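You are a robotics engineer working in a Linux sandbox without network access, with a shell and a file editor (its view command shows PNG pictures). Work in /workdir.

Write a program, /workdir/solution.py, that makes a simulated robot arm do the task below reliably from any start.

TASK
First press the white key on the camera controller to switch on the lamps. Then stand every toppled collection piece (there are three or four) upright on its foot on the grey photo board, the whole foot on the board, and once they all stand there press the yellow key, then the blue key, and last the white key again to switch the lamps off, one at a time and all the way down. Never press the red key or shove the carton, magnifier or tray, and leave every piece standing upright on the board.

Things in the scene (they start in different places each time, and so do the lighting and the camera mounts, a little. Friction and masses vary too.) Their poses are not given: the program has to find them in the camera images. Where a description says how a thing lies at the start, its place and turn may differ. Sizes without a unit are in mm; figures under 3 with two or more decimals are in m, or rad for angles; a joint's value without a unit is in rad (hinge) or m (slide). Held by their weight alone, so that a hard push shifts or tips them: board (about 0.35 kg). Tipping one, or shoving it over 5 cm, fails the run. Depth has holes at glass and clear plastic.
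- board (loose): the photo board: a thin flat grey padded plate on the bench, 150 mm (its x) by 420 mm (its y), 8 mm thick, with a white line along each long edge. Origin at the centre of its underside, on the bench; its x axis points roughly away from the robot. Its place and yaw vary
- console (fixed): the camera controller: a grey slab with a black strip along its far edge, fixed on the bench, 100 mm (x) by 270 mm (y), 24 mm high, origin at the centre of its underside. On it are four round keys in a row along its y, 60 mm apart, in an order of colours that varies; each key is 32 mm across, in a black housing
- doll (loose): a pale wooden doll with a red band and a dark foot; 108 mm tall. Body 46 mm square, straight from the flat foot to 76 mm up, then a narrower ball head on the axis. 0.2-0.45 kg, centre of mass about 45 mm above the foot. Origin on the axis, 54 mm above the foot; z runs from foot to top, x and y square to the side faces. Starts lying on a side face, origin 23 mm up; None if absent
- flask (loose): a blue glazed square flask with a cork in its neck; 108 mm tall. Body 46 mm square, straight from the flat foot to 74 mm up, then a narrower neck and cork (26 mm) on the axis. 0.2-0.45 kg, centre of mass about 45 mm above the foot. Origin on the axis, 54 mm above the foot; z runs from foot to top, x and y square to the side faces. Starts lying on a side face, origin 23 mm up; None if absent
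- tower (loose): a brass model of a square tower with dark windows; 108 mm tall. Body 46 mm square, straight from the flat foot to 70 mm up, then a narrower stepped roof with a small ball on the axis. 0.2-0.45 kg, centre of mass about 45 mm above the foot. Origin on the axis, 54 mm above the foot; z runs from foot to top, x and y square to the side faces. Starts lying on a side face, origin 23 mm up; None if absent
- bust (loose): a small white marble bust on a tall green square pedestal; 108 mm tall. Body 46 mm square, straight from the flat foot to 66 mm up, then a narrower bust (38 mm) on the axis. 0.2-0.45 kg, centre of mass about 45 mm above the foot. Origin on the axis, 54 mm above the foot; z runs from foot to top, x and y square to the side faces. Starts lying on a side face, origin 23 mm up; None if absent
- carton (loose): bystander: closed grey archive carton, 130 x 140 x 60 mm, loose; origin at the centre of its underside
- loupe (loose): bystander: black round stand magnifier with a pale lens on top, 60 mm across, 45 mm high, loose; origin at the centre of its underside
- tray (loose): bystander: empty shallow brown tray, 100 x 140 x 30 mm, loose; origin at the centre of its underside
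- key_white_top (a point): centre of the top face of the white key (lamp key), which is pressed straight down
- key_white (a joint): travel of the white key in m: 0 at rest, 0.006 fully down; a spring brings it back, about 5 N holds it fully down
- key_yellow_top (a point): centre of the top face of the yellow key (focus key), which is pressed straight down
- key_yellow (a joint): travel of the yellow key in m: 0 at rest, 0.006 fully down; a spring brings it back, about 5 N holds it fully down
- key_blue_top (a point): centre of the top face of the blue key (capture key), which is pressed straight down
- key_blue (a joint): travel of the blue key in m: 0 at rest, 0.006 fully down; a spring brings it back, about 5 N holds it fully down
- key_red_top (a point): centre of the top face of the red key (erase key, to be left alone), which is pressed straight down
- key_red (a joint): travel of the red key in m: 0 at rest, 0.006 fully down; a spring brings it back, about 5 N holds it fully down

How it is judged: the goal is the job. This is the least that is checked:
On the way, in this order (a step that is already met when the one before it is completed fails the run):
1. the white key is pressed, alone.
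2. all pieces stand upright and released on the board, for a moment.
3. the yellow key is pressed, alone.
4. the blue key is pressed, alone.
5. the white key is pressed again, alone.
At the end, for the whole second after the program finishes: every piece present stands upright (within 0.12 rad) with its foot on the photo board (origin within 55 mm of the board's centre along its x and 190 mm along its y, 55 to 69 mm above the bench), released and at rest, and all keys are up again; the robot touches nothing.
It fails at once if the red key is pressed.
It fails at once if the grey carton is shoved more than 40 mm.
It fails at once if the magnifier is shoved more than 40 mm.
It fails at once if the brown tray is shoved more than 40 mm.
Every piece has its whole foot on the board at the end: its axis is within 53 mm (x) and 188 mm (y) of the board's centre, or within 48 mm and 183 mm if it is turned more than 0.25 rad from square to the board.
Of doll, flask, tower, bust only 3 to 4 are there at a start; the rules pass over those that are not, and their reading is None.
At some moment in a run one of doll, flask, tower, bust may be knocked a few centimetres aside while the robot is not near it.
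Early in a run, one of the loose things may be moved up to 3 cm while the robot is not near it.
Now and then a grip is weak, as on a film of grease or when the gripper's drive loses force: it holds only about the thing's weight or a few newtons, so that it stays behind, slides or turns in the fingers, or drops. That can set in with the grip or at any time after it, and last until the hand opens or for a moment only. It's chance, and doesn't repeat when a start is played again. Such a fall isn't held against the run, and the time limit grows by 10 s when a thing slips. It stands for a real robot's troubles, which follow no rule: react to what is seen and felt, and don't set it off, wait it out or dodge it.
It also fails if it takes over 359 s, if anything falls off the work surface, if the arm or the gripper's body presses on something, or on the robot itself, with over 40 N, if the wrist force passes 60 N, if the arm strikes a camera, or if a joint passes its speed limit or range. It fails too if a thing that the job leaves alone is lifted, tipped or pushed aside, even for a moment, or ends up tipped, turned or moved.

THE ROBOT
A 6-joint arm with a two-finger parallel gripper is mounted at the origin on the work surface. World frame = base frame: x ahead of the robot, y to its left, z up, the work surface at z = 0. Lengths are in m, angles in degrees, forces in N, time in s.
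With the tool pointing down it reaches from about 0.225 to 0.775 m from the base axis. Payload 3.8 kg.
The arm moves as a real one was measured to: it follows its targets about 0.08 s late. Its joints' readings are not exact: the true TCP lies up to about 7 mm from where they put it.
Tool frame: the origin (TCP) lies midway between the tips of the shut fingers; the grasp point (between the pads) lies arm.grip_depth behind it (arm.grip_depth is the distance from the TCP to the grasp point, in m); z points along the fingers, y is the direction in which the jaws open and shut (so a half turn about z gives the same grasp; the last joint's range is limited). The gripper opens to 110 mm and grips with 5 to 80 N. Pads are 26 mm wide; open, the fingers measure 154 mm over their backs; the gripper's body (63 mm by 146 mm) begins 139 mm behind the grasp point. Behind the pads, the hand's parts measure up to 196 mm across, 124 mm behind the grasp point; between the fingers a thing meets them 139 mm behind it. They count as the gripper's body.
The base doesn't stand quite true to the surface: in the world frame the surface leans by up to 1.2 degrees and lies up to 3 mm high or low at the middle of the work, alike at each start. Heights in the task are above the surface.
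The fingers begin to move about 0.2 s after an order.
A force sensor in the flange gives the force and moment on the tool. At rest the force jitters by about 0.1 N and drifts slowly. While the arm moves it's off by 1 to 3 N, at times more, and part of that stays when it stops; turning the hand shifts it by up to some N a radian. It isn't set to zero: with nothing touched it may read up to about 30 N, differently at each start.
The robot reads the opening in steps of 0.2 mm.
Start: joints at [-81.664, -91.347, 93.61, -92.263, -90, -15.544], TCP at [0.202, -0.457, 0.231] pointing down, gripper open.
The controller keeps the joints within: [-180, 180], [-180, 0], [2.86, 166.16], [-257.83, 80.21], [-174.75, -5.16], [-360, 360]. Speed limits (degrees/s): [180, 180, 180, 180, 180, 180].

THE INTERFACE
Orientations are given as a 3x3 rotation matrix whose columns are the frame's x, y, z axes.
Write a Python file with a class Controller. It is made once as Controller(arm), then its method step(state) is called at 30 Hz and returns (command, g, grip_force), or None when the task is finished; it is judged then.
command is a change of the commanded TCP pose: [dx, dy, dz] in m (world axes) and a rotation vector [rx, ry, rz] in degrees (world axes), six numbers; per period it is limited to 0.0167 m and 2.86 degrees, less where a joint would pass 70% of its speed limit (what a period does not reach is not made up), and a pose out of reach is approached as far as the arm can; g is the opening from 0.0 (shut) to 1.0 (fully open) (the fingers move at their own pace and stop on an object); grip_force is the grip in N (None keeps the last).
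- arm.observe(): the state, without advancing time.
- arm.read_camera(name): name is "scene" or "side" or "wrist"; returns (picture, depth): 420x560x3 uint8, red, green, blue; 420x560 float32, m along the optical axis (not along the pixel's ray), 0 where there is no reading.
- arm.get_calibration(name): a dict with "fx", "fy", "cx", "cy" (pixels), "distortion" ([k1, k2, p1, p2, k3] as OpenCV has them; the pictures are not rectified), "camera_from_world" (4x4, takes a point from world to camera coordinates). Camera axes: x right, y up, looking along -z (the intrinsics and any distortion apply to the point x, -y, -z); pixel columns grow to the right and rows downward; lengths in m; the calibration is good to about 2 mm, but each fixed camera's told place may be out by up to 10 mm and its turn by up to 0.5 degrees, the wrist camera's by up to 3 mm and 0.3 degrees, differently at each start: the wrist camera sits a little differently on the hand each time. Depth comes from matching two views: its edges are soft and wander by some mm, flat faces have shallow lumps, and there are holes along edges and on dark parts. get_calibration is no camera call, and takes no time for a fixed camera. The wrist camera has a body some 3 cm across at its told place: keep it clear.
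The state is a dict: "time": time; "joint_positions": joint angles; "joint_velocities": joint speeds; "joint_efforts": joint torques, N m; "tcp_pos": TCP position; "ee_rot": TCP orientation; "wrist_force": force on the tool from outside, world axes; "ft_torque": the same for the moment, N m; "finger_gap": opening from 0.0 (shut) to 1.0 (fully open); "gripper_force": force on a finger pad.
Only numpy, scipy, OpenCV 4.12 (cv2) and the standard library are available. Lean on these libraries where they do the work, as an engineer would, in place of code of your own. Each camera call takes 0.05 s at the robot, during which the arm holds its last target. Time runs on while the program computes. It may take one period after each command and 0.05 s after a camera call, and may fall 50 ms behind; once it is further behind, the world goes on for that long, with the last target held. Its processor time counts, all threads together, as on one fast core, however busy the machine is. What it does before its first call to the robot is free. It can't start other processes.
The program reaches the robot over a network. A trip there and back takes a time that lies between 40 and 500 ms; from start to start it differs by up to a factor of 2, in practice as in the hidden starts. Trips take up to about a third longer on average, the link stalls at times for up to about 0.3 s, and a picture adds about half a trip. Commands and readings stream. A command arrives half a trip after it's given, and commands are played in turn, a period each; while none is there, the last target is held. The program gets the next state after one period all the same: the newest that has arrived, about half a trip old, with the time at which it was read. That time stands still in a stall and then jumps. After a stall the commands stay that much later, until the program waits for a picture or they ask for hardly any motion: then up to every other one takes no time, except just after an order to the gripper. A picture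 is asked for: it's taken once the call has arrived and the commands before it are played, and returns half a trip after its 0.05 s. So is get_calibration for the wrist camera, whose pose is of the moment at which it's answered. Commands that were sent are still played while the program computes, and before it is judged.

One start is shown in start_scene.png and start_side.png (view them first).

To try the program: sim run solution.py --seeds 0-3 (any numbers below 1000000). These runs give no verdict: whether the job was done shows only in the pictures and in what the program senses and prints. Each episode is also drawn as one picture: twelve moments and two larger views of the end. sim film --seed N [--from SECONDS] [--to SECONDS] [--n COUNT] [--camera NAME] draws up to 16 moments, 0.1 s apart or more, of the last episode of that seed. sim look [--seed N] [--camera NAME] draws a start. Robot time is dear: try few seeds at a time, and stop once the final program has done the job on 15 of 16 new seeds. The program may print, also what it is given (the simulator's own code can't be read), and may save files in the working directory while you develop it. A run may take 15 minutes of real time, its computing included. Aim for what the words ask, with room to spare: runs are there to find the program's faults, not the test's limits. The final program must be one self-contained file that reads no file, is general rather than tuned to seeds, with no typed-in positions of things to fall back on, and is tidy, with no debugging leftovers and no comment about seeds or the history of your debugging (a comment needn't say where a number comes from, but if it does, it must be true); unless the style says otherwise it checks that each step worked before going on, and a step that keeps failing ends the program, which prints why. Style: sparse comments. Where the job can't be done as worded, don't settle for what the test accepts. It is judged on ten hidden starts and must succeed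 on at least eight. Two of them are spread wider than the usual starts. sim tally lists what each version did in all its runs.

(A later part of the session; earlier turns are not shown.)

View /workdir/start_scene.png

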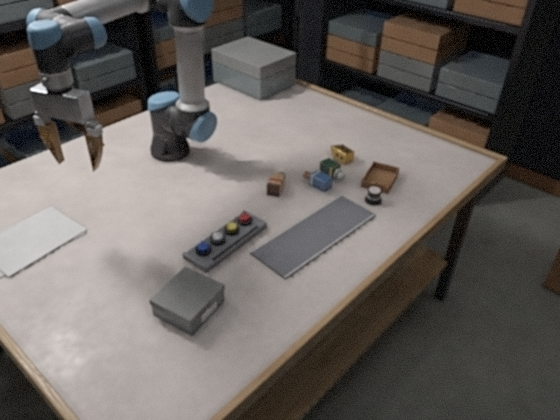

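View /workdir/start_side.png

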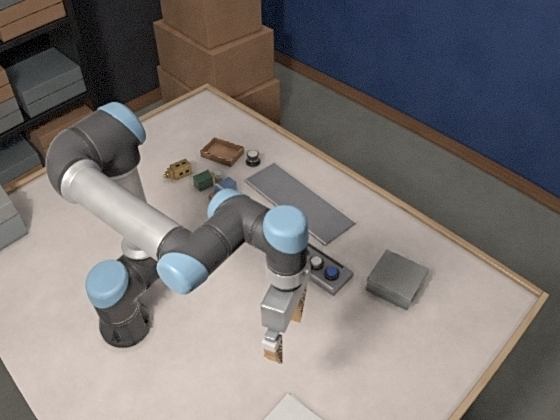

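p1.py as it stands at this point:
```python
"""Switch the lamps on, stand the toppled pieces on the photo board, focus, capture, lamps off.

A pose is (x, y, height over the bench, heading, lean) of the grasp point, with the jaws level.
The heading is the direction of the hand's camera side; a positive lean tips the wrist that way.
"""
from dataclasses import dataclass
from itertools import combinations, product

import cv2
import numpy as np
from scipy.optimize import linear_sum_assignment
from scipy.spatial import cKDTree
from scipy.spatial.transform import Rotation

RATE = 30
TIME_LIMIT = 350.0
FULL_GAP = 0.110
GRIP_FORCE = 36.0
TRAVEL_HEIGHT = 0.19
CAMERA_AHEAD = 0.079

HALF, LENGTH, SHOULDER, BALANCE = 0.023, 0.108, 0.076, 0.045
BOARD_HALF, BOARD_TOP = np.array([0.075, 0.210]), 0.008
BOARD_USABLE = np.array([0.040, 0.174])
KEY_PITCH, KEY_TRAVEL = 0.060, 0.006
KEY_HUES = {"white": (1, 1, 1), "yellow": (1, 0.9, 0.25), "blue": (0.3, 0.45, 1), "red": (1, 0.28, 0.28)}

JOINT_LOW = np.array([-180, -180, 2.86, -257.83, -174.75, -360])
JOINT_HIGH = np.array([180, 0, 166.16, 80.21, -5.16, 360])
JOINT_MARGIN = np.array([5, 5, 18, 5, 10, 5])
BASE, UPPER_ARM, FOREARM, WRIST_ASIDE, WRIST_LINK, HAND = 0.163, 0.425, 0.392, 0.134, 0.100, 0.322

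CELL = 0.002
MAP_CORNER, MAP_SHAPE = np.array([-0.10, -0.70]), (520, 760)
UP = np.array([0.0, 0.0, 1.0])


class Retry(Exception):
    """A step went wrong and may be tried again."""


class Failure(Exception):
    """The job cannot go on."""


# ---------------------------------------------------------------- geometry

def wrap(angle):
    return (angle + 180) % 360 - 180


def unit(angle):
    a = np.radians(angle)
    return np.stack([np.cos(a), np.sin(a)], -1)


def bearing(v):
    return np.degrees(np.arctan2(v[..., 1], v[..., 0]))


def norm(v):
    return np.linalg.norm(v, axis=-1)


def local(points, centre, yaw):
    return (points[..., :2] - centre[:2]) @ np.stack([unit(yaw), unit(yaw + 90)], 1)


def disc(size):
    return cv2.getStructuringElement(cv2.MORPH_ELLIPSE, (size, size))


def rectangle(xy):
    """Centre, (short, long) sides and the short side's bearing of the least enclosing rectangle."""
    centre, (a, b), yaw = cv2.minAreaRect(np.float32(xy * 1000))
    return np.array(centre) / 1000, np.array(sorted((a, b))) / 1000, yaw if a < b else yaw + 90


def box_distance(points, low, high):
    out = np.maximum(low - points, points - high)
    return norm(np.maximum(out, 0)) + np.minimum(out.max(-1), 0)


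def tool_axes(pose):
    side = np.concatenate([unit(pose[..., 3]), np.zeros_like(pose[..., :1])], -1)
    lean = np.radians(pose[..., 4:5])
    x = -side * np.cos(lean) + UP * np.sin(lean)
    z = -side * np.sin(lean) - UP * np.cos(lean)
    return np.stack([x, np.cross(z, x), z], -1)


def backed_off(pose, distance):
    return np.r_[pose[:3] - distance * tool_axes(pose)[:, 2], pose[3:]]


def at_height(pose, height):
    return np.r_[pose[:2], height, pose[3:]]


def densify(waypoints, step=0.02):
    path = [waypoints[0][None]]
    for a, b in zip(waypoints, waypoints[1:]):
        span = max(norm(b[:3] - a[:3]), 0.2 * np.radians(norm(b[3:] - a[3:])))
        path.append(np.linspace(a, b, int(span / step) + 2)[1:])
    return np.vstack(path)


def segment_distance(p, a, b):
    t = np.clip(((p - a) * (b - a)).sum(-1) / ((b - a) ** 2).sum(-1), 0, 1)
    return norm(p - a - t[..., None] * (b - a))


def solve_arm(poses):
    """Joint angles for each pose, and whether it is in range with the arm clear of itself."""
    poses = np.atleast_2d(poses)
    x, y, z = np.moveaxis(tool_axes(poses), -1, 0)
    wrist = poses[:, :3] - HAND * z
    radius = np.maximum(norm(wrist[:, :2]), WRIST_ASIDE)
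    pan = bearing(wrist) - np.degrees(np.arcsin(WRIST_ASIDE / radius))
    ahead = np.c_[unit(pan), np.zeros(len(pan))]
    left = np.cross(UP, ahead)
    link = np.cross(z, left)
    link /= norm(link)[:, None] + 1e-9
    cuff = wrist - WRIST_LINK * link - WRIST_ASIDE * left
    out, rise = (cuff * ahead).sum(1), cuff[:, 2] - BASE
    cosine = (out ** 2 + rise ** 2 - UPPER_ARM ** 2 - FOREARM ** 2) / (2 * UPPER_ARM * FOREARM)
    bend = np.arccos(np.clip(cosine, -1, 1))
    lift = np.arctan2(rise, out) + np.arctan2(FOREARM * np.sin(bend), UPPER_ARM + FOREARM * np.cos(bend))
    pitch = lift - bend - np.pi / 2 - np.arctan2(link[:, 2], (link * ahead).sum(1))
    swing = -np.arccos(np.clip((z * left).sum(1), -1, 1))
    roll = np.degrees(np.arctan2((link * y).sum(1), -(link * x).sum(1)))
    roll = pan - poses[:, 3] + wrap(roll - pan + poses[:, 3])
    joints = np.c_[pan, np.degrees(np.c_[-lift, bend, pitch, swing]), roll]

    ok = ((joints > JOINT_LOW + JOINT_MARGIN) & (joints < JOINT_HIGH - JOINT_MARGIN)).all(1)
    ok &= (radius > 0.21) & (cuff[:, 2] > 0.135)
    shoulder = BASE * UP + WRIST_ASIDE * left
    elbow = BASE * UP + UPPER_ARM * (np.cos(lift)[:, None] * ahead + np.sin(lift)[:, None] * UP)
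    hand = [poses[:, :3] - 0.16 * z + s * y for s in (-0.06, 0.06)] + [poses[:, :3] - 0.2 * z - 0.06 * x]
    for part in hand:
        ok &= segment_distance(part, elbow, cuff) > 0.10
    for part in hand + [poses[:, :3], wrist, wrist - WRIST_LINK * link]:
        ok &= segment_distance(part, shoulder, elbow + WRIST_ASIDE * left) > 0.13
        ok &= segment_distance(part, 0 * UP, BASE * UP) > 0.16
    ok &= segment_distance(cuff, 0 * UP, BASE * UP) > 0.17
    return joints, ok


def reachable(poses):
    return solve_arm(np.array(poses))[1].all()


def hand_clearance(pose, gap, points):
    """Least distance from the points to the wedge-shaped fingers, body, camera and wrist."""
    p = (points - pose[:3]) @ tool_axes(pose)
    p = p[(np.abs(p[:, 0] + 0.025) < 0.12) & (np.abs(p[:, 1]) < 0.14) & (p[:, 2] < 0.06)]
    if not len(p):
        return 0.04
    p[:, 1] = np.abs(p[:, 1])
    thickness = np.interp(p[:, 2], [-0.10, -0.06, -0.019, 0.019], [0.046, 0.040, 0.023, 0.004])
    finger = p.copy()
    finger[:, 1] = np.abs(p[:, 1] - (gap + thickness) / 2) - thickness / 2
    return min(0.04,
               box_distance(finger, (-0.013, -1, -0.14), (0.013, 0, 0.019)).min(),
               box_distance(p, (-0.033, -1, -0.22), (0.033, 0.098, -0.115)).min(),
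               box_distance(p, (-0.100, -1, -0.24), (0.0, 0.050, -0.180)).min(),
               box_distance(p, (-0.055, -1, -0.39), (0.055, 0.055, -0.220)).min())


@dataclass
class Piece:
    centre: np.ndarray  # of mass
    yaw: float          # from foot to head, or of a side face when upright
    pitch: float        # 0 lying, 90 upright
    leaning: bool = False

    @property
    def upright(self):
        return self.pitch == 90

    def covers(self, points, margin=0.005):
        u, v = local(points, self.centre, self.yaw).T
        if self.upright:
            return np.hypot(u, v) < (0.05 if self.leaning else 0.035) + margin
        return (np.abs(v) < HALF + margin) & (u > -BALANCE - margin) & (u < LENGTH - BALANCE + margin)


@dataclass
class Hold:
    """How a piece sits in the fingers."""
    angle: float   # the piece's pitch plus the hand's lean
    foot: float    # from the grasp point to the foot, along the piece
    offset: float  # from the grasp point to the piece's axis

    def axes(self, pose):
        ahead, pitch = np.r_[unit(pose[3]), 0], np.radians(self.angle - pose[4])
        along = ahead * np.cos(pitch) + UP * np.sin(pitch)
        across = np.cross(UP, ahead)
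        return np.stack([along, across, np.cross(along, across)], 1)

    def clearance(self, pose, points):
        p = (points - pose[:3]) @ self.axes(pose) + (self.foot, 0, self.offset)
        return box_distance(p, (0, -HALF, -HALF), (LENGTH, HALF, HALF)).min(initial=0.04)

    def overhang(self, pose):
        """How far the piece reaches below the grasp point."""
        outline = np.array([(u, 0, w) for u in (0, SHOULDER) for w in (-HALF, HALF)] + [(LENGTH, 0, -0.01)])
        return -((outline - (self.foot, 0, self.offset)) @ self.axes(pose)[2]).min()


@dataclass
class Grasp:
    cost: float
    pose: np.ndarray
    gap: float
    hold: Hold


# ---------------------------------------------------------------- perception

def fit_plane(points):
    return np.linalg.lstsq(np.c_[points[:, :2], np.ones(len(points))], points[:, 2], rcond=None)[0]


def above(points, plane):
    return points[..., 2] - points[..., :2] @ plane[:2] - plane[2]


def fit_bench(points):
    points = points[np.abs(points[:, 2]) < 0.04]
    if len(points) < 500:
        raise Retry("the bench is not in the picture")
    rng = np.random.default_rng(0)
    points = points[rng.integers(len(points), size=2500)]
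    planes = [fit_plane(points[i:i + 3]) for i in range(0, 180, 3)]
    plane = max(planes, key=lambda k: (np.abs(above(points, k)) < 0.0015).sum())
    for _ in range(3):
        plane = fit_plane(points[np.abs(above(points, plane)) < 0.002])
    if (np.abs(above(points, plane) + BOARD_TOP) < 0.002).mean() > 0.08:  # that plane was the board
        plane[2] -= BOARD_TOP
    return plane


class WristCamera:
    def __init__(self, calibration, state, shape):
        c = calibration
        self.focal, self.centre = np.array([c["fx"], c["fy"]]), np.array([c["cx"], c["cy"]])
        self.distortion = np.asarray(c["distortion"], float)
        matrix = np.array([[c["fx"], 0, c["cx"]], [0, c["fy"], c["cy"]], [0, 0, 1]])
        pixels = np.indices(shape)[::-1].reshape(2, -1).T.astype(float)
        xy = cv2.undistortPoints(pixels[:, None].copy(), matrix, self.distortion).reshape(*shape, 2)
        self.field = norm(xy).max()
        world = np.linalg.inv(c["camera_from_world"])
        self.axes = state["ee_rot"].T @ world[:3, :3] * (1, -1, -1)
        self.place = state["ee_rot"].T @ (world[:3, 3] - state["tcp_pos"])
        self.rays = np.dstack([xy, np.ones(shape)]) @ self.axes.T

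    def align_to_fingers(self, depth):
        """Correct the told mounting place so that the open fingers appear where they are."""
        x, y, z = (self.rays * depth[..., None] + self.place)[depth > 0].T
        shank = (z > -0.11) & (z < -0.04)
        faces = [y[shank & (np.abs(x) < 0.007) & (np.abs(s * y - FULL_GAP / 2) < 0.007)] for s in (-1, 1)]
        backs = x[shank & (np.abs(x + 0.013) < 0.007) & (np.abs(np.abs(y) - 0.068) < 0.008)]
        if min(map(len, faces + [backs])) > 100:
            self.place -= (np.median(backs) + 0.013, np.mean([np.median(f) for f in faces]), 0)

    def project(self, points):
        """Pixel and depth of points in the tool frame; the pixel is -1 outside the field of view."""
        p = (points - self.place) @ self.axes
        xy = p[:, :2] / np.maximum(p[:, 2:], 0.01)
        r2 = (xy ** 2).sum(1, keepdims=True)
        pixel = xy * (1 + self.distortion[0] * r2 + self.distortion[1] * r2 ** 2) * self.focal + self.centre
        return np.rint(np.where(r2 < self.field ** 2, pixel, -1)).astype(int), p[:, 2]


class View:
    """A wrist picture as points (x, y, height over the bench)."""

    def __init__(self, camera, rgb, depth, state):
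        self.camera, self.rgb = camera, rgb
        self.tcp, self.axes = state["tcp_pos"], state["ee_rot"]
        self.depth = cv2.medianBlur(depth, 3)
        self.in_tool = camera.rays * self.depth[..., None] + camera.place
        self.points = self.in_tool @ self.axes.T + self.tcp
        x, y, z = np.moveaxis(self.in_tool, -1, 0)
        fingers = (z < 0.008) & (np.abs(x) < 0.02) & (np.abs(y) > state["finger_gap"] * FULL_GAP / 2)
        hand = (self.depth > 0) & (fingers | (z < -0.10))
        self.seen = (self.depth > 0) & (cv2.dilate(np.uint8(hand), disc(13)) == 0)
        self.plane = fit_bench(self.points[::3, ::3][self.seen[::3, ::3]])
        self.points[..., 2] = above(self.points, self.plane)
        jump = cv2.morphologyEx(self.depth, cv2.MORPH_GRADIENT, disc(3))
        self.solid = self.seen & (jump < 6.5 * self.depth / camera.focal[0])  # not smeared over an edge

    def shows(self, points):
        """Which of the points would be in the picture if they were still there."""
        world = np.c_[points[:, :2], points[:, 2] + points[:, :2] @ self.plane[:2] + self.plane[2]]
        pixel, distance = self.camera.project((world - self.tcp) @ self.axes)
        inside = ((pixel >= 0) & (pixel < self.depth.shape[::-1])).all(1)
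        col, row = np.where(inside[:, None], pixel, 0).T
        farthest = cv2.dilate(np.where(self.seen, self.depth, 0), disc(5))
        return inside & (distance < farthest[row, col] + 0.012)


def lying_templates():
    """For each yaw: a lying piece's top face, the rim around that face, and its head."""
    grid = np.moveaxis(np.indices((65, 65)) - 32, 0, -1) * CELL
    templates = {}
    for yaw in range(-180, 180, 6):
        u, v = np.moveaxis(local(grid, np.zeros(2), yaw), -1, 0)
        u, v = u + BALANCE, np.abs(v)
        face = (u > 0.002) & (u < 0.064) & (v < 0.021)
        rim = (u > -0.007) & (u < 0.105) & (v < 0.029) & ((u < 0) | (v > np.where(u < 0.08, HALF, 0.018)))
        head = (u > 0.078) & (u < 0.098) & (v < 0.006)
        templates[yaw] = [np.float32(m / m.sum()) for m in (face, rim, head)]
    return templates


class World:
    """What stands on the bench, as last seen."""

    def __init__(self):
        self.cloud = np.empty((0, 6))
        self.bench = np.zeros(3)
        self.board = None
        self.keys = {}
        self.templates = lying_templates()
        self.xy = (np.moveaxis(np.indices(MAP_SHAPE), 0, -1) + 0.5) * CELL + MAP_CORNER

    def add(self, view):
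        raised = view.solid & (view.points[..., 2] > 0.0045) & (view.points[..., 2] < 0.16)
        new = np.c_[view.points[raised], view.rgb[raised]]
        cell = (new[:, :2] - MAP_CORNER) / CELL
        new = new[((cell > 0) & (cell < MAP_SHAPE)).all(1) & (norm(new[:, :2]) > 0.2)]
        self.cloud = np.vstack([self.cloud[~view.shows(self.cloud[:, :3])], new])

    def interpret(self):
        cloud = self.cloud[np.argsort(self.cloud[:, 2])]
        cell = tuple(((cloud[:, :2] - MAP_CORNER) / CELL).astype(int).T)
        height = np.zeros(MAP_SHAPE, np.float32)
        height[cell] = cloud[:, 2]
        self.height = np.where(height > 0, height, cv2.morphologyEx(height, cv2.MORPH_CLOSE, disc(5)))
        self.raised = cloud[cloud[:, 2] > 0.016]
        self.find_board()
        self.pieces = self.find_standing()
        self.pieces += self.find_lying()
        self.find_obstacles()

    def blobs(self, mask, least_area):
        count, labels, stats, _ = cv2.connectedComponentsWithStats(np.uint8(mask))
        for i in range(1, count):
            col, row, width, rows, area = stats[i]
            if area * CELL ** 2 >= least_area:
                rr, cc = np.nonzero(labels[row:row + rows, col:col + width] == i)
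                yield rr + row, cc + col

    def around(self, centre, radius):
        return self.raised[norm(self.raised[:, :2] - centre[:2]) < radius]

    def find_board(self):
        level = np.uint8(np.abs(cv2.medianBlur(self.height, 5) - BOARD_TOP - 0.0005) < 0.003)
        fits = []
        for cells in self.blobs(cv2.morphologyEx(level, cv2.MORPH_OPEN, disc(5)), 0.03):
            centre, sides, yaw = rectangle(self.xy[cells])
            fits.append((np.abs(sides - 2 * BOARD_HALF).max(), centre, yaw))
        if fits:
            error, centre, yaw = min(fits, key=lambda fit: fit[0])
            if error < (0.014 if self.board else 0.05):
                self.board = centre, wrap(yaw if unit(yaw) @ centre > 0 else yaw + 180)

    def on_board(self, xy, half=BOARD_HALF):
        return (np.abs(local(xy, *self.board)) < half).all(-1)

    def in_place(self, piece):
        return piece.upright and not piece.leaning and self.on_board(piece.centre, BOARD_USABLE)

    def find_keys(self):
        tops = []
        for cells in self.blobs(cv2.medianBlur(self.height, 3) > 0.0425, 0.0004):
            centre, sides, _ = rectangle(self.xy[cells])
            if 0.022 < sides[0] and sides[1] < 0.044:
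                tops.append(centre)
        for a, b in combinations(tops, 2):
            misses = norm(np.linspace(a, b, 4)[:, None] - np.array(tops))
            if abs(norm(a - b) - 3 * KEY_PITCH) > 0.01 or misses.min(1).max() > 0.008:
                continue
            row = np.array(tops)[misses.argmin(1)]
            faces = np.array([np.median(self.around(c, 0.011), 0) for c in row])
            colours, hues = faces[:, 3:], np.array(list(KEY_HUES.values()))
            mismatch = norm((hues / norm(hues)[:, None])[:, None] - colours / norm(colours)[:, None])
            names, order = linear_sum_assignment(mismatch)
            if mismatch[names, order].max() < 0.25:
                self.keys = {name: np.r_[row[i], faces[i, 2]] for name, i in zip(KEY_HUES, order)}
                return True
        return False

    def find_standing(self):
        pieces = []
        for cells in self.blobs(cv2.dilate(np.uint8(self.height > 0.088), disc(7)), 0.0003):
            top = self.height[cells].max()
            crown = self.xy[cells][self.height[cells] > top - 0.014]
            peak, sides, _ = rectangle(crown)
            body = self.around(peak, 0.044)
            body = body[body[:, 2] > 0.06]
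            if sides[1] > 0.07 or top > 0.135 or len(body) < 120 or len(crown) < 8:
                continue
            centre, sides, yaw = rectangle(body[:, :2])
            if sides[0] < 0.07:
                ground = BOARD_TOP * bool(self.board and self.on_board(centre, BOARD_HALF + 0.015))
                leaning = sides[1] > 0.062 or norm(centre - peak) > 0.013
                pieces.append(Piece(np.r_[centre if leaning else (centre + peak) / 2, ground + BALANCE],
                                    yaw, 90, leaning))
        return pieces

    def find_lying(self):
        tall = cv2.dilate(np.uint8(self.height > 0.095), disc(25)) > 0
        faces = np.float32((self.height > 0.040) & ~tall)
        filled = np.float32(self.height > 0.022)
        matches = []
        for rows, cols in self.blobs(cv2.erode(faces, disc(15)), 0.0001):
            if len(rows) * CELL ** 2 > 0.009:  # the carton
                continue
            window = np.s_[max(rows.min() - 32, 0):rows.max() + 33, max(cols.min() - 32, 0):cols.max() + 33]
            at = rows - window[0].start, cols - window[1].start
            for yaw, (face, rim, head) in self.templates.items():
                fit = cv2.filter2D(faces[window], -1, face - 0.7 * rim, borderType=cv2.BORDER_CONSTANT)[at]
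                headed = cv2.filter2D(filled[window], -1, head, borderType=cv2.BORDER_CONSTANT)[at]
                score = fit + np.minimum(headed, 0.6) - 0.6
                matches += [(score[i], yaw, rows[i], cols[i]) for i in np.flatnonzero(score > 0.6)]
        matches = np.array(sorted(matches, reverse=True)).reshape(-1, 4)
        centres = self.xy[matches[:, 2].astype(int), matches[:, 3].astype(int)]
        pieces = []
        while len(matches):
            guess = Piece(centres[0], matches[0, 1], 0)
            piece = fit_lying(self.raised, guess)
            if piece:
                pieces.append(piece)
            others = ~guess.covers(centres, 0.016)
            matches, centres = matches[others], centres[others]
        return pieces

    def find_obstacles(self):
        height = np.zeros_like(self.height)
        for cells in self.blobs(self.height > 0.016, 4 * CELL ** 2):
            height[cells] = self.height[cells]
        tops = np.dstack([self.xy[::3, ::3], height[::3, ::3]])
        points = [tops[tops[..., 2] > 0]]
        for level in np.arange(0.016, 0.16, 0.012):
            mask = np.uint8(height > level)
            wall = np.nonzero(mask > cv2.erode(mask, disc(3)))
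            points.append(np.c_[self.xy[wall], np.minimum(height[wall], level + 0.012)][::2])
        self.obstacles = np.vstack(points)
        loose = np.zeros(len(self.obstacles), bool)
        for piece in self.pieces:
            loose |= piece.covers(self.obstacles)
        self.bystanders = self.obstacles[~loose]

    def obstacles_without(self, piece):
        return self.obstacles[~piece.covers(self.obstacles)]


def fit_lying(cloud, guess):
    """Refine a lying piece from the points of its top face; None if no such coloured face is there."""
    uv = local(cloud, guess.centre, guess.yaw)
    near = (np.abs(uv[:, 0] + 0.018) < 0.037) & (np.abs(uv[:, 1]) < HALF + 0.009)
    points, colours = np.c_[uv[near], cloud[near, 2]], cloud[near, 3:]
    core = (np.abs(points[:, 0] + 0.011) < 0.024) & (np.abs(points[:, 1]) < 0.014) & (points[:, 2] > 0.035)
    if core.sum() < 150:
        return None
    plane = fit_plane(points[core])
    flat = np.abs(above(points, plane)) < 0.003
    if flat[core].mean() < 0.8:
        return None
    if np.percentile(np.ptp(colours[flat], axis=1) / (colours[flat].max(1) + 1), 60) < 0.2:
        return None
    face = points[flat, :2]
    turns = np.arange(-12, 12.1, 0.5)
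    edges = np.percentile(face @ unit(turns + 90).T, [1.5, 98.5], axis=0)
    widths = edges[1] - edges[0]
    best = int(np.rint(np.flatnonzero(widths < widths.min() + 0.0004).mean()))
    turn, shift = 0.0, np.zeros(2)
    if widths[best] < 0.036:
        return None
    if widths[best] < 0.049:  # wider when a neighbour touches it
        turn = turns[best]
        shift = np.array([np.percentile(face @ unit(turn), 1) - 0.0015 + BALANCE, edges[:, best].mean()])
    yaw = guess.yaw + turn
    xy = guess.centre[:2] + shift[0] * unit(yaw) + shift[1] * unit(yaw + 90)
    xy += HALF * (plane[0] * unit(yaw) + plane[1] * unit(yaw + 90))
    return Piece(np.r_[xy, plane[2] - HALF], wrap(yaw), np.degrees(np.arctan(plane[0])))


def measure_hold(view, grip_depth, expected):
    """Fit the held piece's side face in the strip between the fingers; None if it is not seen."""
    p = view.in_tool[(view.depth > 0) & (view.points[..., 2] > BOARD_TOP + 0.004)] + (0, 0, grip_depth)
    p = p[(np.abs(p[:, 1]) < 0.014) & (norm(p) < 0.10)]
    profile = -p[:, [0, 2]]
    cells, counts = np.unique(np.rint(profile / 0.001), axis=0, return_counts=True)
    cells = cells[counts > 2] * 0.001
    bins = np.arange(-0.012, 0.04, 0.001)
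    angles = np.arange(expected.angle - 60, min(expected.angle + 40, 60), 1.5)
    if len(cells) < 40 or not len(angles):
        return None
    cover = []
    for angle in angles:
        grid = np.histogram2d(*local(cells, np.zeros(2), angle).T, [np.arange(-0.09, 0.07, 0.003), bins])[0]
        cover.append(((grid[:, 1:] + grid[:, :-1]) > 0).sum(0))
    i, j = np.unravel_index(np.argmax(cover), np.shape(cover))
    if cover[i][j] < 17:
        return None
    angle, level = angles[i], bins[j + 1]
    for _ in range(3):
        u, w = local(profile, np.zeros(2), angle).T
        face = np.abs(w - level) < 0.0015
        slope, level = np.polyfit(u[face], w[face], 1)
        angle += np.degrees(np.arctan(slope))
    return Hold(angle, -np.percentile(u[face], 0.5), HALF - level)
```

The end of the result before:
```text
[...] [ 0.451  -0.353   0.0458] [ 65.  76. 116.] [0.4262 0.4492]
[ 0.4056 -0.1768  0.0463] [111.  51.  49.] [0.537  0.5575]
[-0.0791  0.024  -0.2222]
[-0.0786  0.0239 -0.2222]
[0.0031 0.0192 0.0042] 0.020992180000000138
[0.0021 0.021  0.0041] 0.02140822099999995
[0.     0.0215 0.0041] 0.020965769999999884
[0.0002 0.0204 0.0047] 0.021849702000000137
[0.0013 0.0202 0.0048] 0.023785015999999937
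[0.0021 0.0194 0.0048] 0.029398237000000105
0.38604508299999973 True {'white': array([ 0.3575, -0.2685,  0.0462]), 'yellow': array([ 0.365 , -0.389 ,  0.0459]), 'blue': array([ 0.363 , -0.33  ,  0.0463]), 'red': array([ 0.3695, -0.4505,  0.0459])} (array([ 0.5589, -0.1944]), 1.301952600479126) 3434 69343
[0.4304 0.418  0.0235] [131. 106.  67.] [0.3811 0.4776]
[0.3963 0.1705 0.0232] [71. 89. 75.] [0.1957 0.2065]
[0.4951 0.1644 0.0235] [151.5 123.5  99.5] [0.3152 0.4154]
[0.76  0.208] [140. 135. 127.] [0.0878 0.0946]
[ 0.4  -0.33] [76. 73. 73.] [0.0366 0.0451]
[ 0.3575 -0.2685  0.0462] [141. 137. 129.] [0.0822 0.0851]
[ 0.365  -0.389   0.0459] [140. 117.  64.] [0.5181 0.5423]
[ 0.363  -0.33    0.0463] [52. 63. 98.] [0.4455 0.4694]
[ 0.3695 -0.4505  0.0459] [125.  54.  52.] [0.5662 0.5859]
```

```bash
cd /workdir; python3 - <<'E'
s=open('p1.py').read()
def rep(a,b):
    global s
    assert s.count(a)==1,a
    s=s.replace(a,b)
rep("""    points, colours = np.c_[uv[near], cloud[near, 2]], cloud[near, 3:]
""","""    points = np.c_[uv[near], cloud[near, 2]]
""")
rep("""    if flat[core].mean() < 0.8:
        return None
    if np.percentile(np.ptp(colours[flat], axis=1) / (colours[flat].max(1) + 1), 60) < 0.2:
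        return None
    face = points[flat, :2]
""","""    face = points[flat, :2]
    carton = abs(plane[2] - CARTON_TOP) < 0.003 and norm(plane[:2]) < 0.07
    if carton or flat[core].mean() < 0.8 or np.ptp(face[:, 0]) < 0.054:
        return None
""")
rep("no such coloured face","no such face")
rep("KEY_PITCH, KEY_TRAVEL =","CARTON_TOP = 0.060\nKEY_PITCH, KEY_TRAVEL =")
rep("""JOINT_LOW = np.array([-180, -180, 2.86, -257.83, -174.75, -360])
JOINT_HIGH = np.array([180, 0, 166.16, 80.21, -5.16, 360])
JOINT_MARGIN = np.array([5, 5, 18, 5, 10, 5])
""","""JOINT_LOW = np.array([-175, -175, 22, -250, -163, -350])
JOINT_HIGH = np.array([175, -5, 154, 75, -17, 350])
""")
rep("JOINT_LOW + JOINT_MARGIN","JOINT_LOW");rep("JOINT_HIGH - JOINT_MARGIN","JOINT_HIGH")
rep("""            if piece:
""","""            if piece and all(norm(piece.centre[:2] - key[:2]) > 0.03 for key in self.keys.values()):
""")
rep("(norm(p) < 0.10)","(norm(p) < 0.085)")
s+='''

# ---------------------------------------------------------------- planning

def cheapest(options, surcharge):
    """Least (total, option) of the (cost, option) pairs; surcharge gives None for what won't do."""
    best = None
    for cost, option in sorted(options, key=lambda pair: pair[0]):
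        if best and cost >= best[0]:
            break
        extra = surcharge(option)
        if extra is not None and (not best or cost + extra < best[0]):
            best = cost + extra, option
    return best or (np.inf, None)


def crowding(clearance, least, ample):
    return 4 * max(0, 1 - clearance / ample) ** 2 if clearance > least else None


def plan_grasp(world, piece):
    """(cost, grasp). Leaning over the head lets the hand stand the piece up without a regrasp."""
    if piece.upright:
        ways = [(piece.yaw + turn, angle, shift, 0.0, 0.0)
                for turn, angle, shift in product((0, 90, 180, 270), (40, 50, 70, 90), (0, 0.015))]
    else:
        ways = [(piece.yaw, angle, shift, fingertip_drop(angle) + 0.007 - HALF + shallow, shallow)
                for angle, shift, shallow in product((38, 45, 31, 24, 10, 0, -15, -30),
                                                     (0, 0.01, -0.012, -0.024), (0, 0.009, 0.018))]
    options = []
    for heading, angle, shift, offset, shallow in ways:
        hold = Hold(angle, BALANCE + shift, offset)
        pose = np.r_[piece.centre, wrap(heading), angle - piece.pitch]
        pose[:3] += hold.axes(pose) @ (shift, 0, offset)
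        cost = abs(angle - 38) / 25 + abs(shift) * 70 + shallow * (170 if angle > 20 else 60)
        if reachable([pose, backed_off(pose, STANDOFF), at_height(pose, pose[2] + 0.08)]):
            options += [(cost + extra, Grasp(pose, gap, hold))
                        for gap, extra in ((0.076, 0), (0.063, 0.5), (0.055, 1.5))]
    obstacles = world.obstacles_without(piece)

    def surcharge(grasp):
        extra = crowding(hand_clearance(grasp.pose, grasp.gap, obstacles), 0.002, 0.014)
        if extra is not None and hand_clearance(grasp.pose, grasp.gap, world.bystanders) > 0.004:
            return extra

    return cheapest(options, surcharge)


def resting_pose(hold, xy, ground, heading, lean):
    """The hand's pose when the piece touches the ground with its centre of mass over xy."""
    pose = np.r_[xy, 0, wrap(heading), lean]
    pose[:3] += hold.axes(pose) @ (hold.foot - BALANCE, 0, hold.offset)
    return at_height(pose, ground + hold.overhang(pose))


def plan_stand(world, hold, obstacles, start):
    """A pose that stands the piece on the board, which is filled from its far end."""
    centre, yaw = world.board
    options = []
    for x, y, turn in product((0, -0.02, 0.02), np.arange(-0.15, 0.151, 0.015), range(0, 360, 45)):
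        xy = centre + x * unit(yaw) + y * world.near_end * unit(yaw + 90)
        cost = 4 * abs(y + 0.135) + 50 * abs(x) + 2 * (turn % 90 > 0) + abs(wrap(yaw + turn) - start[3]) / 600
        options.append((cost, np.r_[xy, BOARD_TOP + hold.foot, wrap(yaw + turn), hold.angle - 90]))
    joints, ok = solve_arm(np.array([pose for _, pose in options]))
    options = [(cost + max(0, q[2] - 142) / 25, pose) for (cost, pose), q, k in zip(options, joints, ok) if k]

    def surcharge(pose):
        room = crowding(hold.clearance(pose, obstacles), 0.015, 0.05)
        hand = room is not None and crowding(hand_clearance(pose, RELEASE_GAP, obstacles), 0.007, 0.02)
        if room is not None and hand is not None and reachable([backed_off(pose, STANDOFF)]):
            return room + hand

    pose = cheapest(options, surcharge)[1]
    return None if pose is None else resting_pose(hold, pose[:2], BOARD_TOP, *pose[3:])


def plan_lay(world, hold, obstacles, start):
    """A pose that lays the piece down nearby, where it can be grasped well."""
    spots = start[:2] + np.array(list(product(np.arange(-0.3, 0.31, 0.03), repeat=2)))
    on_board = world.on_board(spots, BOARD_HALF - 0.055)
    keep = (on_board | ~world.on_board(spots, BOARD_HALF + 0.08)) & (np.abs(bearing(spots)) < 65)
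    keep &= (np.abs(norm(spots) - 0.53) < 0.19) & (cKDTree(obstacles[:, :2]).query(spots)[0] > 0.09)
    options = [(10 * norm(xy - start[:2]) + abs(heading - start[3]) / 150, (xy, BOARD_TOP * raised, heading))
               for xy, raised in zip(spots[keep], on_board[keep])
               for heading in wrap(start[3] + np.arange(0, 360, 30))]

    def surcharge(spot):
        pose = resting_pose(hold, *spot, hold.angle)
        poses = [pose, np.r_[pose[:4], 45], np.r_[pose[:4], 31]]
        if reachable(poses + [backed_off(p, STANDOFF) for p in poses]):
            return crowding(min(hand_clearance(p, RELEASE_GAP, obstacles) for p in poses), 0.012, 0.02)

    spot = cheapest(options, surcharge)[1]
    return spot and resting_pose(hold, *spot, hold.angle)


def plan_carry(hold, obstacles, start, end):
    """Waypoints that keep the piece low and, in case it drops, away from other things."""
    things = cKDTree(obstacles[:, :2])
    routes = []
    for step in product(np.arange(-0.24, 0.25, 0.06), repeat=2):
        via = (start[:2] + end[:2]) / 2 + step
        legs = norm(via - start[:2]), norm(end[:2] - via)
        route = [start, start + (end - start) * legs[0] / (sum(legs) + 1e-6), end]
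        route[1][:2] = via
        track = densify([np.r_[p[:2], 0, 0, 0] for p in route])[:, :2]
        risk = (np.maximum(0, 1 - things.query(track)[0] / 0.12) ** 2).mean()
        routes.append((sum(legs) * (1 + 6 * risk), route))
    options = [(cost + 4 * height, [start] + [at_height(p, height) for p in route] + [end])
               for cost, route in sorted(routes, key=lambda pair: pair[0])[:14]
               for height in (0.105, 0.135, 0.17, 0.21)]
    least = min([0.02] + [0.8 * min(hold.clearance(p, obstacles), hand_clearance(p, 2 * HALF, obstacles))
                          for p in (start, end)])

    def surcharge(waypoints):
        path = densify(waypoints)
        if reachable(path) and all(hold.clearance(p, obstacles) > least for p in path):
            return 0 if all(hand_clearance(p, 2 * HALF, obstacles) > least for p in path) else None

    return cheapest(options, surcharge)[1]


def plan_travel(start, end):
    """Waypoints for the empty hand, over everything and around the base."""
    a, b = (at_height(p, max(p[2], TRAVEL_HEIGHT)) for p in (start, end))
    middle = (a + b) / 2
    neutral = np.r_[0.5 * unit(bearing(middle)), middle[2:4], 0]
    upright = [np.r_[unit(bearing(p)) * np.clip(norm(p[:2]), 0.3, 0.7), p[2:4], 0] for p in (a, b)]
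    for via in ([a, b], upright, [upright[0], neutral, upright[1]]):
        if reachable(densify([start, *via, end])[2:]):
            return [start, *via, end]
    raise Retry("no way to reach the next pose")


def plan_push(world, pieces):
    """First and last pose of a push along a piece that slides it clear of its neighbours."""
    options = []
    for piece, (sign, end), flip in product(pieces, ((1, BALANCE), (-1, LENGTH - BALANCE)), (0, 180)):
        way = sign * unit(piece.yaw)
        first = np.r_[piece.centre[:2] - (end + 0.026) * way, piece.centre[2] + 0.012, wrap(piece.yaw + flip), 0]
        last = first + np.r_[0.075 * way, 0, 0, 0]
        moved = Piece(piece.centre + np.r_[0.065 * way, 0], piece.yaw, 0)
        front = moved.centre[:2] + (LENGTH - end) * way
        hits_board = world.on_board(front, BOARD_HALF + HALF) and not world.on_board(piece.centre)
        if not (piece.upright or hits_board or moved.covers(world.bystanders, -0.002).any()):
            options.append((moved.covers(world.obstacles_without(piece), 0).sum() / 50 - sign / 4, (first, last)))

    def surcharge(push):
        if reachable(push) and hand_clearance(push[1], 0, world.bystanders) > 0.003:
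            return crowding(hand_clearance(push[0], 0, world.obstacles), 0.003, 0.01)

    return cheapest(options, surcharge)[1]


# ---------------------------------------------------------------- control

class Controller:
    def __init__(self, arm):
        cv2.setNumThreads(1)
        self.arm = arm
        self.world = World()
        self.gap = FULL_GAP
        self.holding = False
        self.expected = 3
        self.key_play = 0.006
        self.job = self.run()

    def step(self, state):
        self.state = state
        try:
            if state["time"] > TIME_LIMIT:
                raise Failure("out of time")
            command = next(self.job, None)
        except (Failure, Retry) as reason:
            self.say(f"giving up: {reason}")
            return None
        return None if command is None else (command, self.gap / FULL_GAP, GRIP_FORCE)

    def say(self, text):
        print(f"{self.state['time']:5.1f} s  {text}")

    def run(self):
        self.adopt_reading()
        _, depth = self.arm.read_camera("wrist")
        self.camera = WristCamera(self.arm.get_calibration("wrist"), self.state, depth.shape)
        self.camera.align_to_fingers(depth)
        yield from self.find_everything()
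        yield from self.press("white")
        yield from self.stand_all()
        for key in ("yellow", "blue", "white"):
            yield from self.press(key)
        yield from self.stand_all()
        self.say("done")

    # motion

    def bench_at(self, xy):
        return xy[:2] @ self.world.bench[:2] + self.world.bench[2]

    def adopt_reading(self):
        self.tcp, self.axes = np.array(self.state["tcp_pos"]), np.array(self.state["ee_rot"])
        point = self.tcp - self.arm.grip_depth * self.axes[:, 2]
        pan, *_, roll = self.state["joint_positions"]
        heading = pan - roll + wrap(bearing(self.axes[:, 1]) - 90 - pan + roll)
        lean = np.degrees(np.arctan2(self.axes[2, 0], -self.axes[2, 2]))
        self.pose = np.r_[point[:2], point[2] - self.bench_at(point), heading, lean]

    def tick(self, pose):
        if self.holding and self.state["finger_gap"] * FULL_GAP < 2 * HALF - 0.006:
            raise Retry("the piece slipped out of the fingers")
        axes = tool_axes(pose)
        tcp = pose[:3] + self.bench_at(pose) * UP + self.arm.grip_depth * axes[:, 2]
        command = np.r_[tcp - self.tcp, Rotation.from_matrix(axes @ self.axes.T).as_rotvec(degrees=True)]
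        self.pose, self.tcp, self.axes = pose, tcp, axes
        yield command

    def wait(self, seconds):
        for _ in range(round(seconds * RATE)):
            yield from self.tick(self.pose)

    def settle(self, seconds=0.2):
        yield from self.wait(seconds)
        self.arm.get_calibration("wrist")  # answered only once all commands have been played
        yield from self.tick(self.pose)

    def move(self, *waypoints, speed=0.38, turn=70.0, force_limit=np.inf):
        path = densify([self.pose, *waypoints], 0.01)
        tcp = path[:, :3] + self.arm.grip_depth * tool_axes(path)[..., 2]
        steps = np.max([norm(np.diff(tcp, axis=0)) / speed, norm(np.diff(path[:, 3:], axis=0)) / turn,
                        np.abs(np.diff(solve_arm(path)[0], axis=0)).max(1) / 95], axis=0)
        times = np.r_[0, np.cumsum(steps + 1e-6)]
        ramp = np.hanning(int(np.clip(times[-1] * RATE, 3, 13)) + 2)[1:-1]
        ticks = np.arange(2 - len(ramp), times[-1] * RATE + len(ramp)) / RATE
        smooth = [np.convolve(np.interp(ticks, times, value), ramp / ramp.sum(), "valid") for value in path.T]
        at_start = self.state["wrist_force"]
        for pose in np.transpose(smooth):
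            if norm(self.state["wrist_force"] - at_start) > force_limit:
                raise Retry("the hand ran into something")
            yield from self.tick(pose)

    def travel(self, pose):
        for _ in range(2):
            yield from self.move(*plan_travel(self.pose, pose))
            yield from self.settle()
            if norm(self.state["tcp_pos"] - self.tcp) > 0.002:
                yield from self.settle(0.5)
            if norm(self.state["tcp_pos"] - self.tcp) < 0.002 and np.allclose(self.state["ee_rot"], self.axes, atol=0.01):
                return
            self.adopt_reading()
        raise Retry("the arm did not reach its target")

    def set_gap(self, gap):
        self.gap = gap
        yield from self.settle(0.6)

    def upward_force(self):
        readings = []
        for _ in range(3):
            readings.append(self.state["wrist_force"][2])
            yield from self.tick(self.pose)
        return np.mean(readings)

    def feel_down(self, lowest, force, step, zero):
        """Step down, waiting for each reading, until pushed back with the force. True if it was."""
        while True:
            yield from self.settle(0.13)
            if (yield from self.upward_force()) - zero > force:
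                return True
            if self.pose[2] <= lowest:
                return False
            yield from self.tick(at_height(self.pose, self.pose[2] - step))

    # looking

    def picture(self):
        rgb, depth = self.arm.read_camera("wrist")
        yield from self.tick(self.pose)
        return View(self.camera, rgb, depth, self.state)

    def ground_error(self, view, xy):
        """How much higher the bench lies in this view than the arm takes it to be."""
        return xy[:2] @ view.plane[:2] + view.plane[2] - self.bench_at(xy)

    def look_at(self, xy, heading, height):
        self.gap = FULL_GAP
        xy = unit(bearing(xy)) * np.clip(norm(xy[:2]), 0.2, 0.78)
        for way in (heading, bearing(xy), bearing(xy) + 180):
            pose = np.r_[xy - CAMERA_AHEAD * unit(way), height, wrap(way), 0]
            if reachable([pose]):
                break
        yield from self.travel(pose)
        view = yield from self.picture()
        self.world.add(view)
        return view

    def survey(self, twist=0):
        """Sweep the wrist camera over the bench within reach."""
        ground = []
        for radius, azimuths in ((0.71, (-48, -14, 20, 54)), (0.41, (52, 3, -46))):
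            for azimuth in np.add(azimuths, twist):
                xy = radius * unit(azimuth)
                view = yield from self.look_at(xy, azimuth, 0.35)
                ground.append(np.r_[xy, self.bench_at(xy) + self.ground_error(view, xy)])
        self.world.bench = fit_plane(np.array(ground))
        self.adopt_reading()
        self.world.interpret()
        self.expected = min(4, max(self.expected, len(self.world.pieces)))

    def find_everything(self):
        world = self.world
        for twist in (0, -15, 15):
            yield from self.survey(twist)
            if world.board and world.pieces and world.find_keys():
                break
        else:
            raise Failure("could not find the board, the pieces and the four keys")
        world.near_end = 1 if sum(local(p.centre, *world.board)[1] for p in world.pieces) > 0 else -1
        middle, _, across = rectangle(np.array(list(world.keys.values()))[:, :2])
        yield from self.look_at(middle, across if unit(across) @ middle > 0 else across + 180, TRAVEL_HEIGHT)
        world.interpret()
        world.find_keys()
        self.say(f"found the keys, the board and {len(world.pieces)} pieces")

    # keys

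    def press(self, name):
        key = self.world.keys[name]
        bottom = key[2] - KEY_TRAVEL + self.arm.grip_depth
        over = np.r_[key[:2], bottom + 0.045, bearing(key), 0]
        self.gap = 0.0
        yield from self.travel(over)
        for _ in range(2):
            yield from self.move(at_height(over, bottom + KEY_TRAVEL + self.key_play + 0.002), speed=0.06)
            yield from self.settle()
            zero = yield from self.upward_force()
            yield from self.move(at_height(over, bottom + self.key_play), speed=0.015)
            stopped = yield from self.feel_down(bottom - 0.007, KEY_FORCE, 0.0006, zero)
            error = self.state["tcp_pos"][2] - self.bench_at(key) - (key[2] - KEY_TRAVEL)
            yield from self.wait(0.3)
            yield from self.move(over, speed=0.08)
            if stopped:
                break
        else:
            raise Failure(f"the {name} key did not come to its stop")
        if self.key_play > 0.002:  # the first key's stop calibrates the camera's height
            self.camera.place[2] -= error
            self.world.bench[2] += error
            self.pose = at_height(self.pose, self.pose[2] - error)
            self.key_play = 0.0015
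        self.say(f"pressed the {name} key")

    # pieces

    def check_board(self):
        yield from self.look_at(*self.world.board, 0.31)
        self.world.interpret()

    def stand_all(self):
        world, searches, setbacks = self.world, 0, []
        while len(setbacks) < 9:
            yield from self.check_board()
            waiting = [p for p in world.pieces if not world.in_place(p)]
            if not waiting and len(world.pieces) >= self.expected:
                self.say(f"all {len(world.pieces)} pieces stand on the board")
                return
            if not waiting:
                if searches == 3:
                    raise Failure(f"can find only {len(world.pieces)} of {self.expected} pieces")
                self.say("a piece is missing; searching")
                yield from self.survey((0, -15, 15)[searches])
                searches += 1
                continue
            piece = min(waiting, key=lambda p: plan_grasp(world, p)[0] + norm(p.centre[:2] - world.board[0])
                        + 2 * sum(norm(p.centre - place) < 0.03 for place in setbacks)
                        - 3 * world.on_board(p.centre))
            try:
                yield from self.transfer(piece)
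            except Retry as reason:
                self.say(f"{reason}; trying again")
                setbacks.append(piece.centre)
                yield from self.recover()
        raise Failure("too many failed tries at standing the pieces up")

    def recover(self):
        if self.holding:
            yield from self.release()
        elif self.pose[2] < 0.09:
            yield from self.move(backed_off(self.pose, 0.05), speed=0.12)
        yield from self.move(*plan_travel(self.pose, np.r_[self.pose[:2], 0.25, self.pose[3], 0]))
        yield from self.look_at(self.pose, self.pose[3], 0.33)

    def transfer(self, piece):
        world = self.world
        yield from self.look_at(piece.centre, bearing(piece.centre) if piece.upright else piece.yaw, 0.2)
        world.interpret()
        waiting = [p for p in world.pieces if not world.in_place(p) and norm(p.centre - piece.centre) < 0.09]
        if not waiting:
            raise Retry("the piece is no longer as it was seen")
        piece = min(waiting, key=lambda p: norm(p.centre - piece.centre))
        grasp = plan_grasp(world, piece)[1]
        if grasp is None:
            yield from self.push_apart(waiting)
            raise Retry("pushed a piece clear to make room for the fingers")
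        obstacles = world.obstacles_without(piece)
        hold = yield from self.pick(piece, grasp, obstacles)
        yield from self.place(hold, obstacles)

    def push_apart(self, pieces):
        push = plan_push(self.world, pieces)
        if push is None:
            raise Retry("no room to grasp or push the piece")
        self.gap = 0.0
        yield from self.travel(at_height(push[0], 0.1))
        for pose in push:
            yield from self.move(pose, speed=0.04, force_limit=20)

    def pick(self, piece, grasp, obstacles):
        pose = grasp.pose.copy()
        yield from self.travel(backed_off(pose, STANDOFF))
        view = yield from self.picture()
        if not piece.upright:
            seen = fit_lying(view.points[view.solid], piece)
            if seen is None or norm(seen.centre - piece.centre) > 0.009:
                raise Retry("the piece has moved")
            across = unit(piece.yaw + 90)
            pose[:2] += across * (across @ (seen.centre - piece.centre)[:2])
        pose[2] += self.ground_error(view, pose)
        self.gap = grasp.gap
        yield from self.wait(0.2)
        yield from self.move(backed_off(pose, 0.055), speed=0.15)
        yield from self.move(pose, speed=0.06, force_limit=18)
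        yield from self.set_gap(0.0)
        if abs(self.state["finger_gap"] * FULL_GAP - 2 * HALF) > 0.005:
            yield from self.set_gap(grasp.gap)
            raise Retry("the fingers did not close on the piece's body")
        self.holding = True
        self.release_gap = grasp.gap
        self.world.forget(piece)
        yield from self.move(at_height(pose, pose[2] + LIFT), speed=0.12)
        yield from self.settle()
        hold = measure_hold((yield from self.picture()), self.arm.grip_depth, grasp.hold)
        if hold is None and grasp.hold.angle > 48:  # the camera sees no side face in such a grasp
            hold = grasp.hold
        if hold is None or hold.differs(grasp.hold, 10, 0.012):
            yield from self.set_down(at_height(pose, pose[2] + 0.03), 0.03)
            raise Retry("the piece slipped in the fingers")
        self.release_gap = RELEASE_GAP
        return hold

    def place(self, hold, obstacles):
        for _ in range(3):
            target = plan_stand(self.world, hold, obstacles, self.pose) if hold.angle > 17 else None
            standing = target is not None
            if not standing:
                target = plan_lay(self.world, hold, obstacles, self.pose)
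            route = target is not None and plan_carry(hold, obstacles, self.pose, at_height(target, target[2] + HOVER))
            if not route:
                yield from self.set_down(at_height(self.pose, BOARD_TOP + hold.overhang(self.pose) + 0.004), 0.016)
                raise Retry("no way to carry the piece")
            yield from self.move(*route, speed=0.25, turn=60)
            yield from self.settle()
            view = yield from self.picture()
            ground = target[2] - hold.overhang(target) + self.ground_error(view, target)
            planned, hold = hold, measure_hold(view, self.arm.grip_depth, hold)
            if hold is None and planned.angle <= 48:
                yield from self.set_down(self.pose, 0.05)
                raise Retry("the piece turned in the fingers")
            hold = hold or planned
            if not hold.differs(planned, 7, 0.015):
                break
            self.say("the piece shifted in the fingers")
        yield from self.set_down(at_height(target, ground + hold.overhang(target) + 0.003), 0.009)
        self.say("stood a piece on the board" if standing else "laid a piece down for a better grasp")

    def set_down(self, pose, reach):
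        """Go to the pose, feel for the ground up to reach below it, and let go."""
        yield from self.move(at_height(pose, min(pose[2] + 0.003, self.pose[2])), speed=0.05)
        yield from self.settle()
        zero = yield from self.upward_force()
        yield from self.move(pose, speed=0.02)
        lowest = max(pose[2] - reach, fingertip_drop(pose[4]) + 0.004)
        yield from self.feel_down(lowest, 2.5, 0.0008 if reach < 0.02 else 0.002, zero)
        yield from self.release()

    def release(self):
        self.holding = False
        yield from self.set_gap(self.release_gap)
        away = backed_off(self.pose, STANDOFF)
        yield from self.move(away if reachable([away]) else at_height(self.pose, TRAVEL_HEIGHT), speed=0.15)
'''
rep("    cost: float\n","")
rep("TRAVEL_HEIGHT = 0.19\n","KEY_FORCE = 10.0\nRELEASE_GAP = 0.072\nTRAVEL_HEIGHT, STANDOFF, LIFT, HOVER = 0.19, 0.10, 0.05, 0.025\n")
rep("def backed_off(","""def fingertip_drop(lean):
    \"\"\"How far the fingertips' lowest corner lies below the grasp point.\"\"\"
    return np.abs(unit(lean)) @ (0.019, 0.013)


def backed_off(""")
rep("        self.board = None\n","        self.board = None\n        self.near_end = 1\n")
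rep("    def interpret(self):","""    def forget(self, piece):
        self.cloud = self.cloud[~(piece.covers(self.cloud) & (self.cloud[:, 2] > 0.012))]

    def interpret(self):""")
rep(".min(initial=0.04)",".min(initial=0.06)")
open('solution.py','w').write(s)
E
cat > hooks.py <<'E'

import pickle as _pk, os as _os, time as _tm
np.set_printoptions(precision=4,suppress=True,linewidth=170,legacy='1.25')
_C=Controller; _mh=measure_hold
def measure_hold(v,g,e):
    h=_mh(v,g,e); f=lambda h:h and np.array([h.angle,h.foot,h.offset]); print('      hold',f(e),'->',f(h)); return h
class Controller(_C):
    def __init__(s,arm):
        super().__init__(arm); s.log=[]; s.shots=[]
    def step(s,st):
        try: r=super().step(st)
        except Exception:
            import traceback; print(traceback.format_exc()); r=None
        s.log.append((st,s.pose.copy(),s.tcp.copy(),s.gap,s.holding))
        if r is None:
            n='d/r_%d.pkl'%(abs(s.log[0][0]['wrist_force'][0])*1e5); print(n)
            _pk.dump((s.shots,s.log,s.camera.__dict__),open(n,'wb'))
        return r
    def picture(s):
        rgb,depth=s.arm.read_camera('wrist'); yield from s.tick(s.pose)
        s.shots.append((rgb,depth,s.state,s.pose.copy(),s.camera.place.copy(),s.holding))
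        return View(s.camera,rgb,depth,s.state)
    def upward_force(s):
        f=yield from super().upward_force(); s.fl.append((s.pose[2],f,s.state['tcp_pos'][2]-s.tcp[2])); return f
    fl=[]
    def feel_down(s,lo,f,st,zero):
        s.fl=[]; r=yield from super().feel_down(lo,f,st,zero)
        print('      feel',r,' '.join('%.1f:%.1f(%.1f)'%(z*1e3,f-zero,e*1e3) for z,f,e in s.fl[-14:])); return r
    def pick(s,p,g,o):
        print('      pick',p.centre,'%.0f %.0f'%(p.yaw,p.pitch),g.pose,g.gap,'clear %.4f'%hand_clearance(g.pose,g.gap,o)); return (yield from super().pick(p,g,o))
    def set_down(s,p,r):
        print('      down',p,s.state['joint_positions'].round()); return (yield from super().set_down(p,r))
    def check_board(s):
        yield from super().check_board(); w=s.world
        print('      board',w.board[0],'%.1f'%w.board[1],s.camera.place,[(list((local(p.centre,*w.board)*1e3).round()),round(p.yaw-w.board[1]),round(p.pitch),'LEAN'*int(p.leaning)) for p in w.pieces])
E
cat > dev.sh <<'E'
cat solution.py hooks.py $2 > dev.py; sim run dev.py --seeds $1
E
python3 -c "
import solution as S,numpy as np
print(S.solve_arm(np.array([[.2024,-.4572,.25,-66.12,0],[.4,.3,.139,23.88,0]])))"; sh dev.sh 3
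```

```text
(array([[ -81.66664983,  -91.34436723,   93.66650733,  -92.3221401 ,
         -90.        ,  -15.54664983],
       [  21.32460785,  -88.54313853,  107.42568045, -108.88254192,
         -90.        ,   -2.55539215]]), array([ True,  True]))
seed 3: ran (42.97 s, 2.45 s of it while the program computed)
  peaks (forces smoothed over 0.04 s; joint_speed as a share of its limit): {'wrist_N': 13.28, 'joint_speed': 0.52}
  printed:
     16.7 s  found the keys, the board and 3 pieces
          feel True 64.5:-0.2(-0.0) 63.9:1.2(0.1) 63.3:1.6(0.1) 62.7:1.7(0.1) 62.1:2.3(0.1) 61.5:2.6(0.1) 60.9:2.7(0.1) 60.3:3.1(0.1) 59.7:3.4(0.1) 59.1:3.6(0.2) 58.5:3.9(0.2) 57.9:4.2(0.2) 57.3:6.6(0.3) 56.7:12.3(0.5)
     29.6 s  pressed the white key
          board [ 0.559  -0.1942] 1.5 [-0.0786  0.0239 -0.2203] [([-112.0, 617.0], -103, 0, ''), ([-56.0, 357.0], -106, 0, ''), ([-152.0, 365.0], 79, 0, '')]
          pick [0.3984 0.1713 0.0231] 79 -0 [ 0.3984  0.1713  0.03   79.     38.1736] 0.076 clear 0.0091
          hold [38.     0.045  0.007] -> [27.9348  0.0219  0.0092]
    Traceback (most recent call last):
      File "/workdir/dev.py", line 1025, in step
        try: r=super().step(st)
               ~~~~~~~~~~~~^^^^
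      File "/workdir/dev.py", line 698, in step
        command = next(self.job, None)
      File "/workdir/dev.py", line 714, in run
        yield from self.stand_all()
      File "/workdir/dev.py", line 902, in stand_all
        yield from self.transfer(piece)
      File "/workdir/dev.py", line 930, in transfer
        hold = yield from self.pick(piece, grasp, obstacles)
               ^^^^^^^^^^^^^^^^^^^^^^^^^^^^^^^^^^^^^^^^^^^^^
      File "/workdir/dev.py", line 1044, in pick
        print('      pick',p.centre,'%.0f %.0f'%(p.yaw,p.pitch),g.pose,g.gap,'clear %.4f'%hand_clearance(g.pose,g.gap,o)); return (yield from super().pick(p,g,o))
                                                                                                                                   ^^^^^^^^^^^^^^^^^^^^^^^^^^^^^^
      File "/workdir/dev.py", line 969, in pick
        if hold is None or hold.differs(grasp.hold, 10, 0.012):
                           ^^^^^^^^^^^^
    AttributeError: 'Hold' object has no attribute 'differs'
    
    d/r_319586.pkl
seed 3 drawn, picture: /workdir/pics/film_6_3.png
1 run
```

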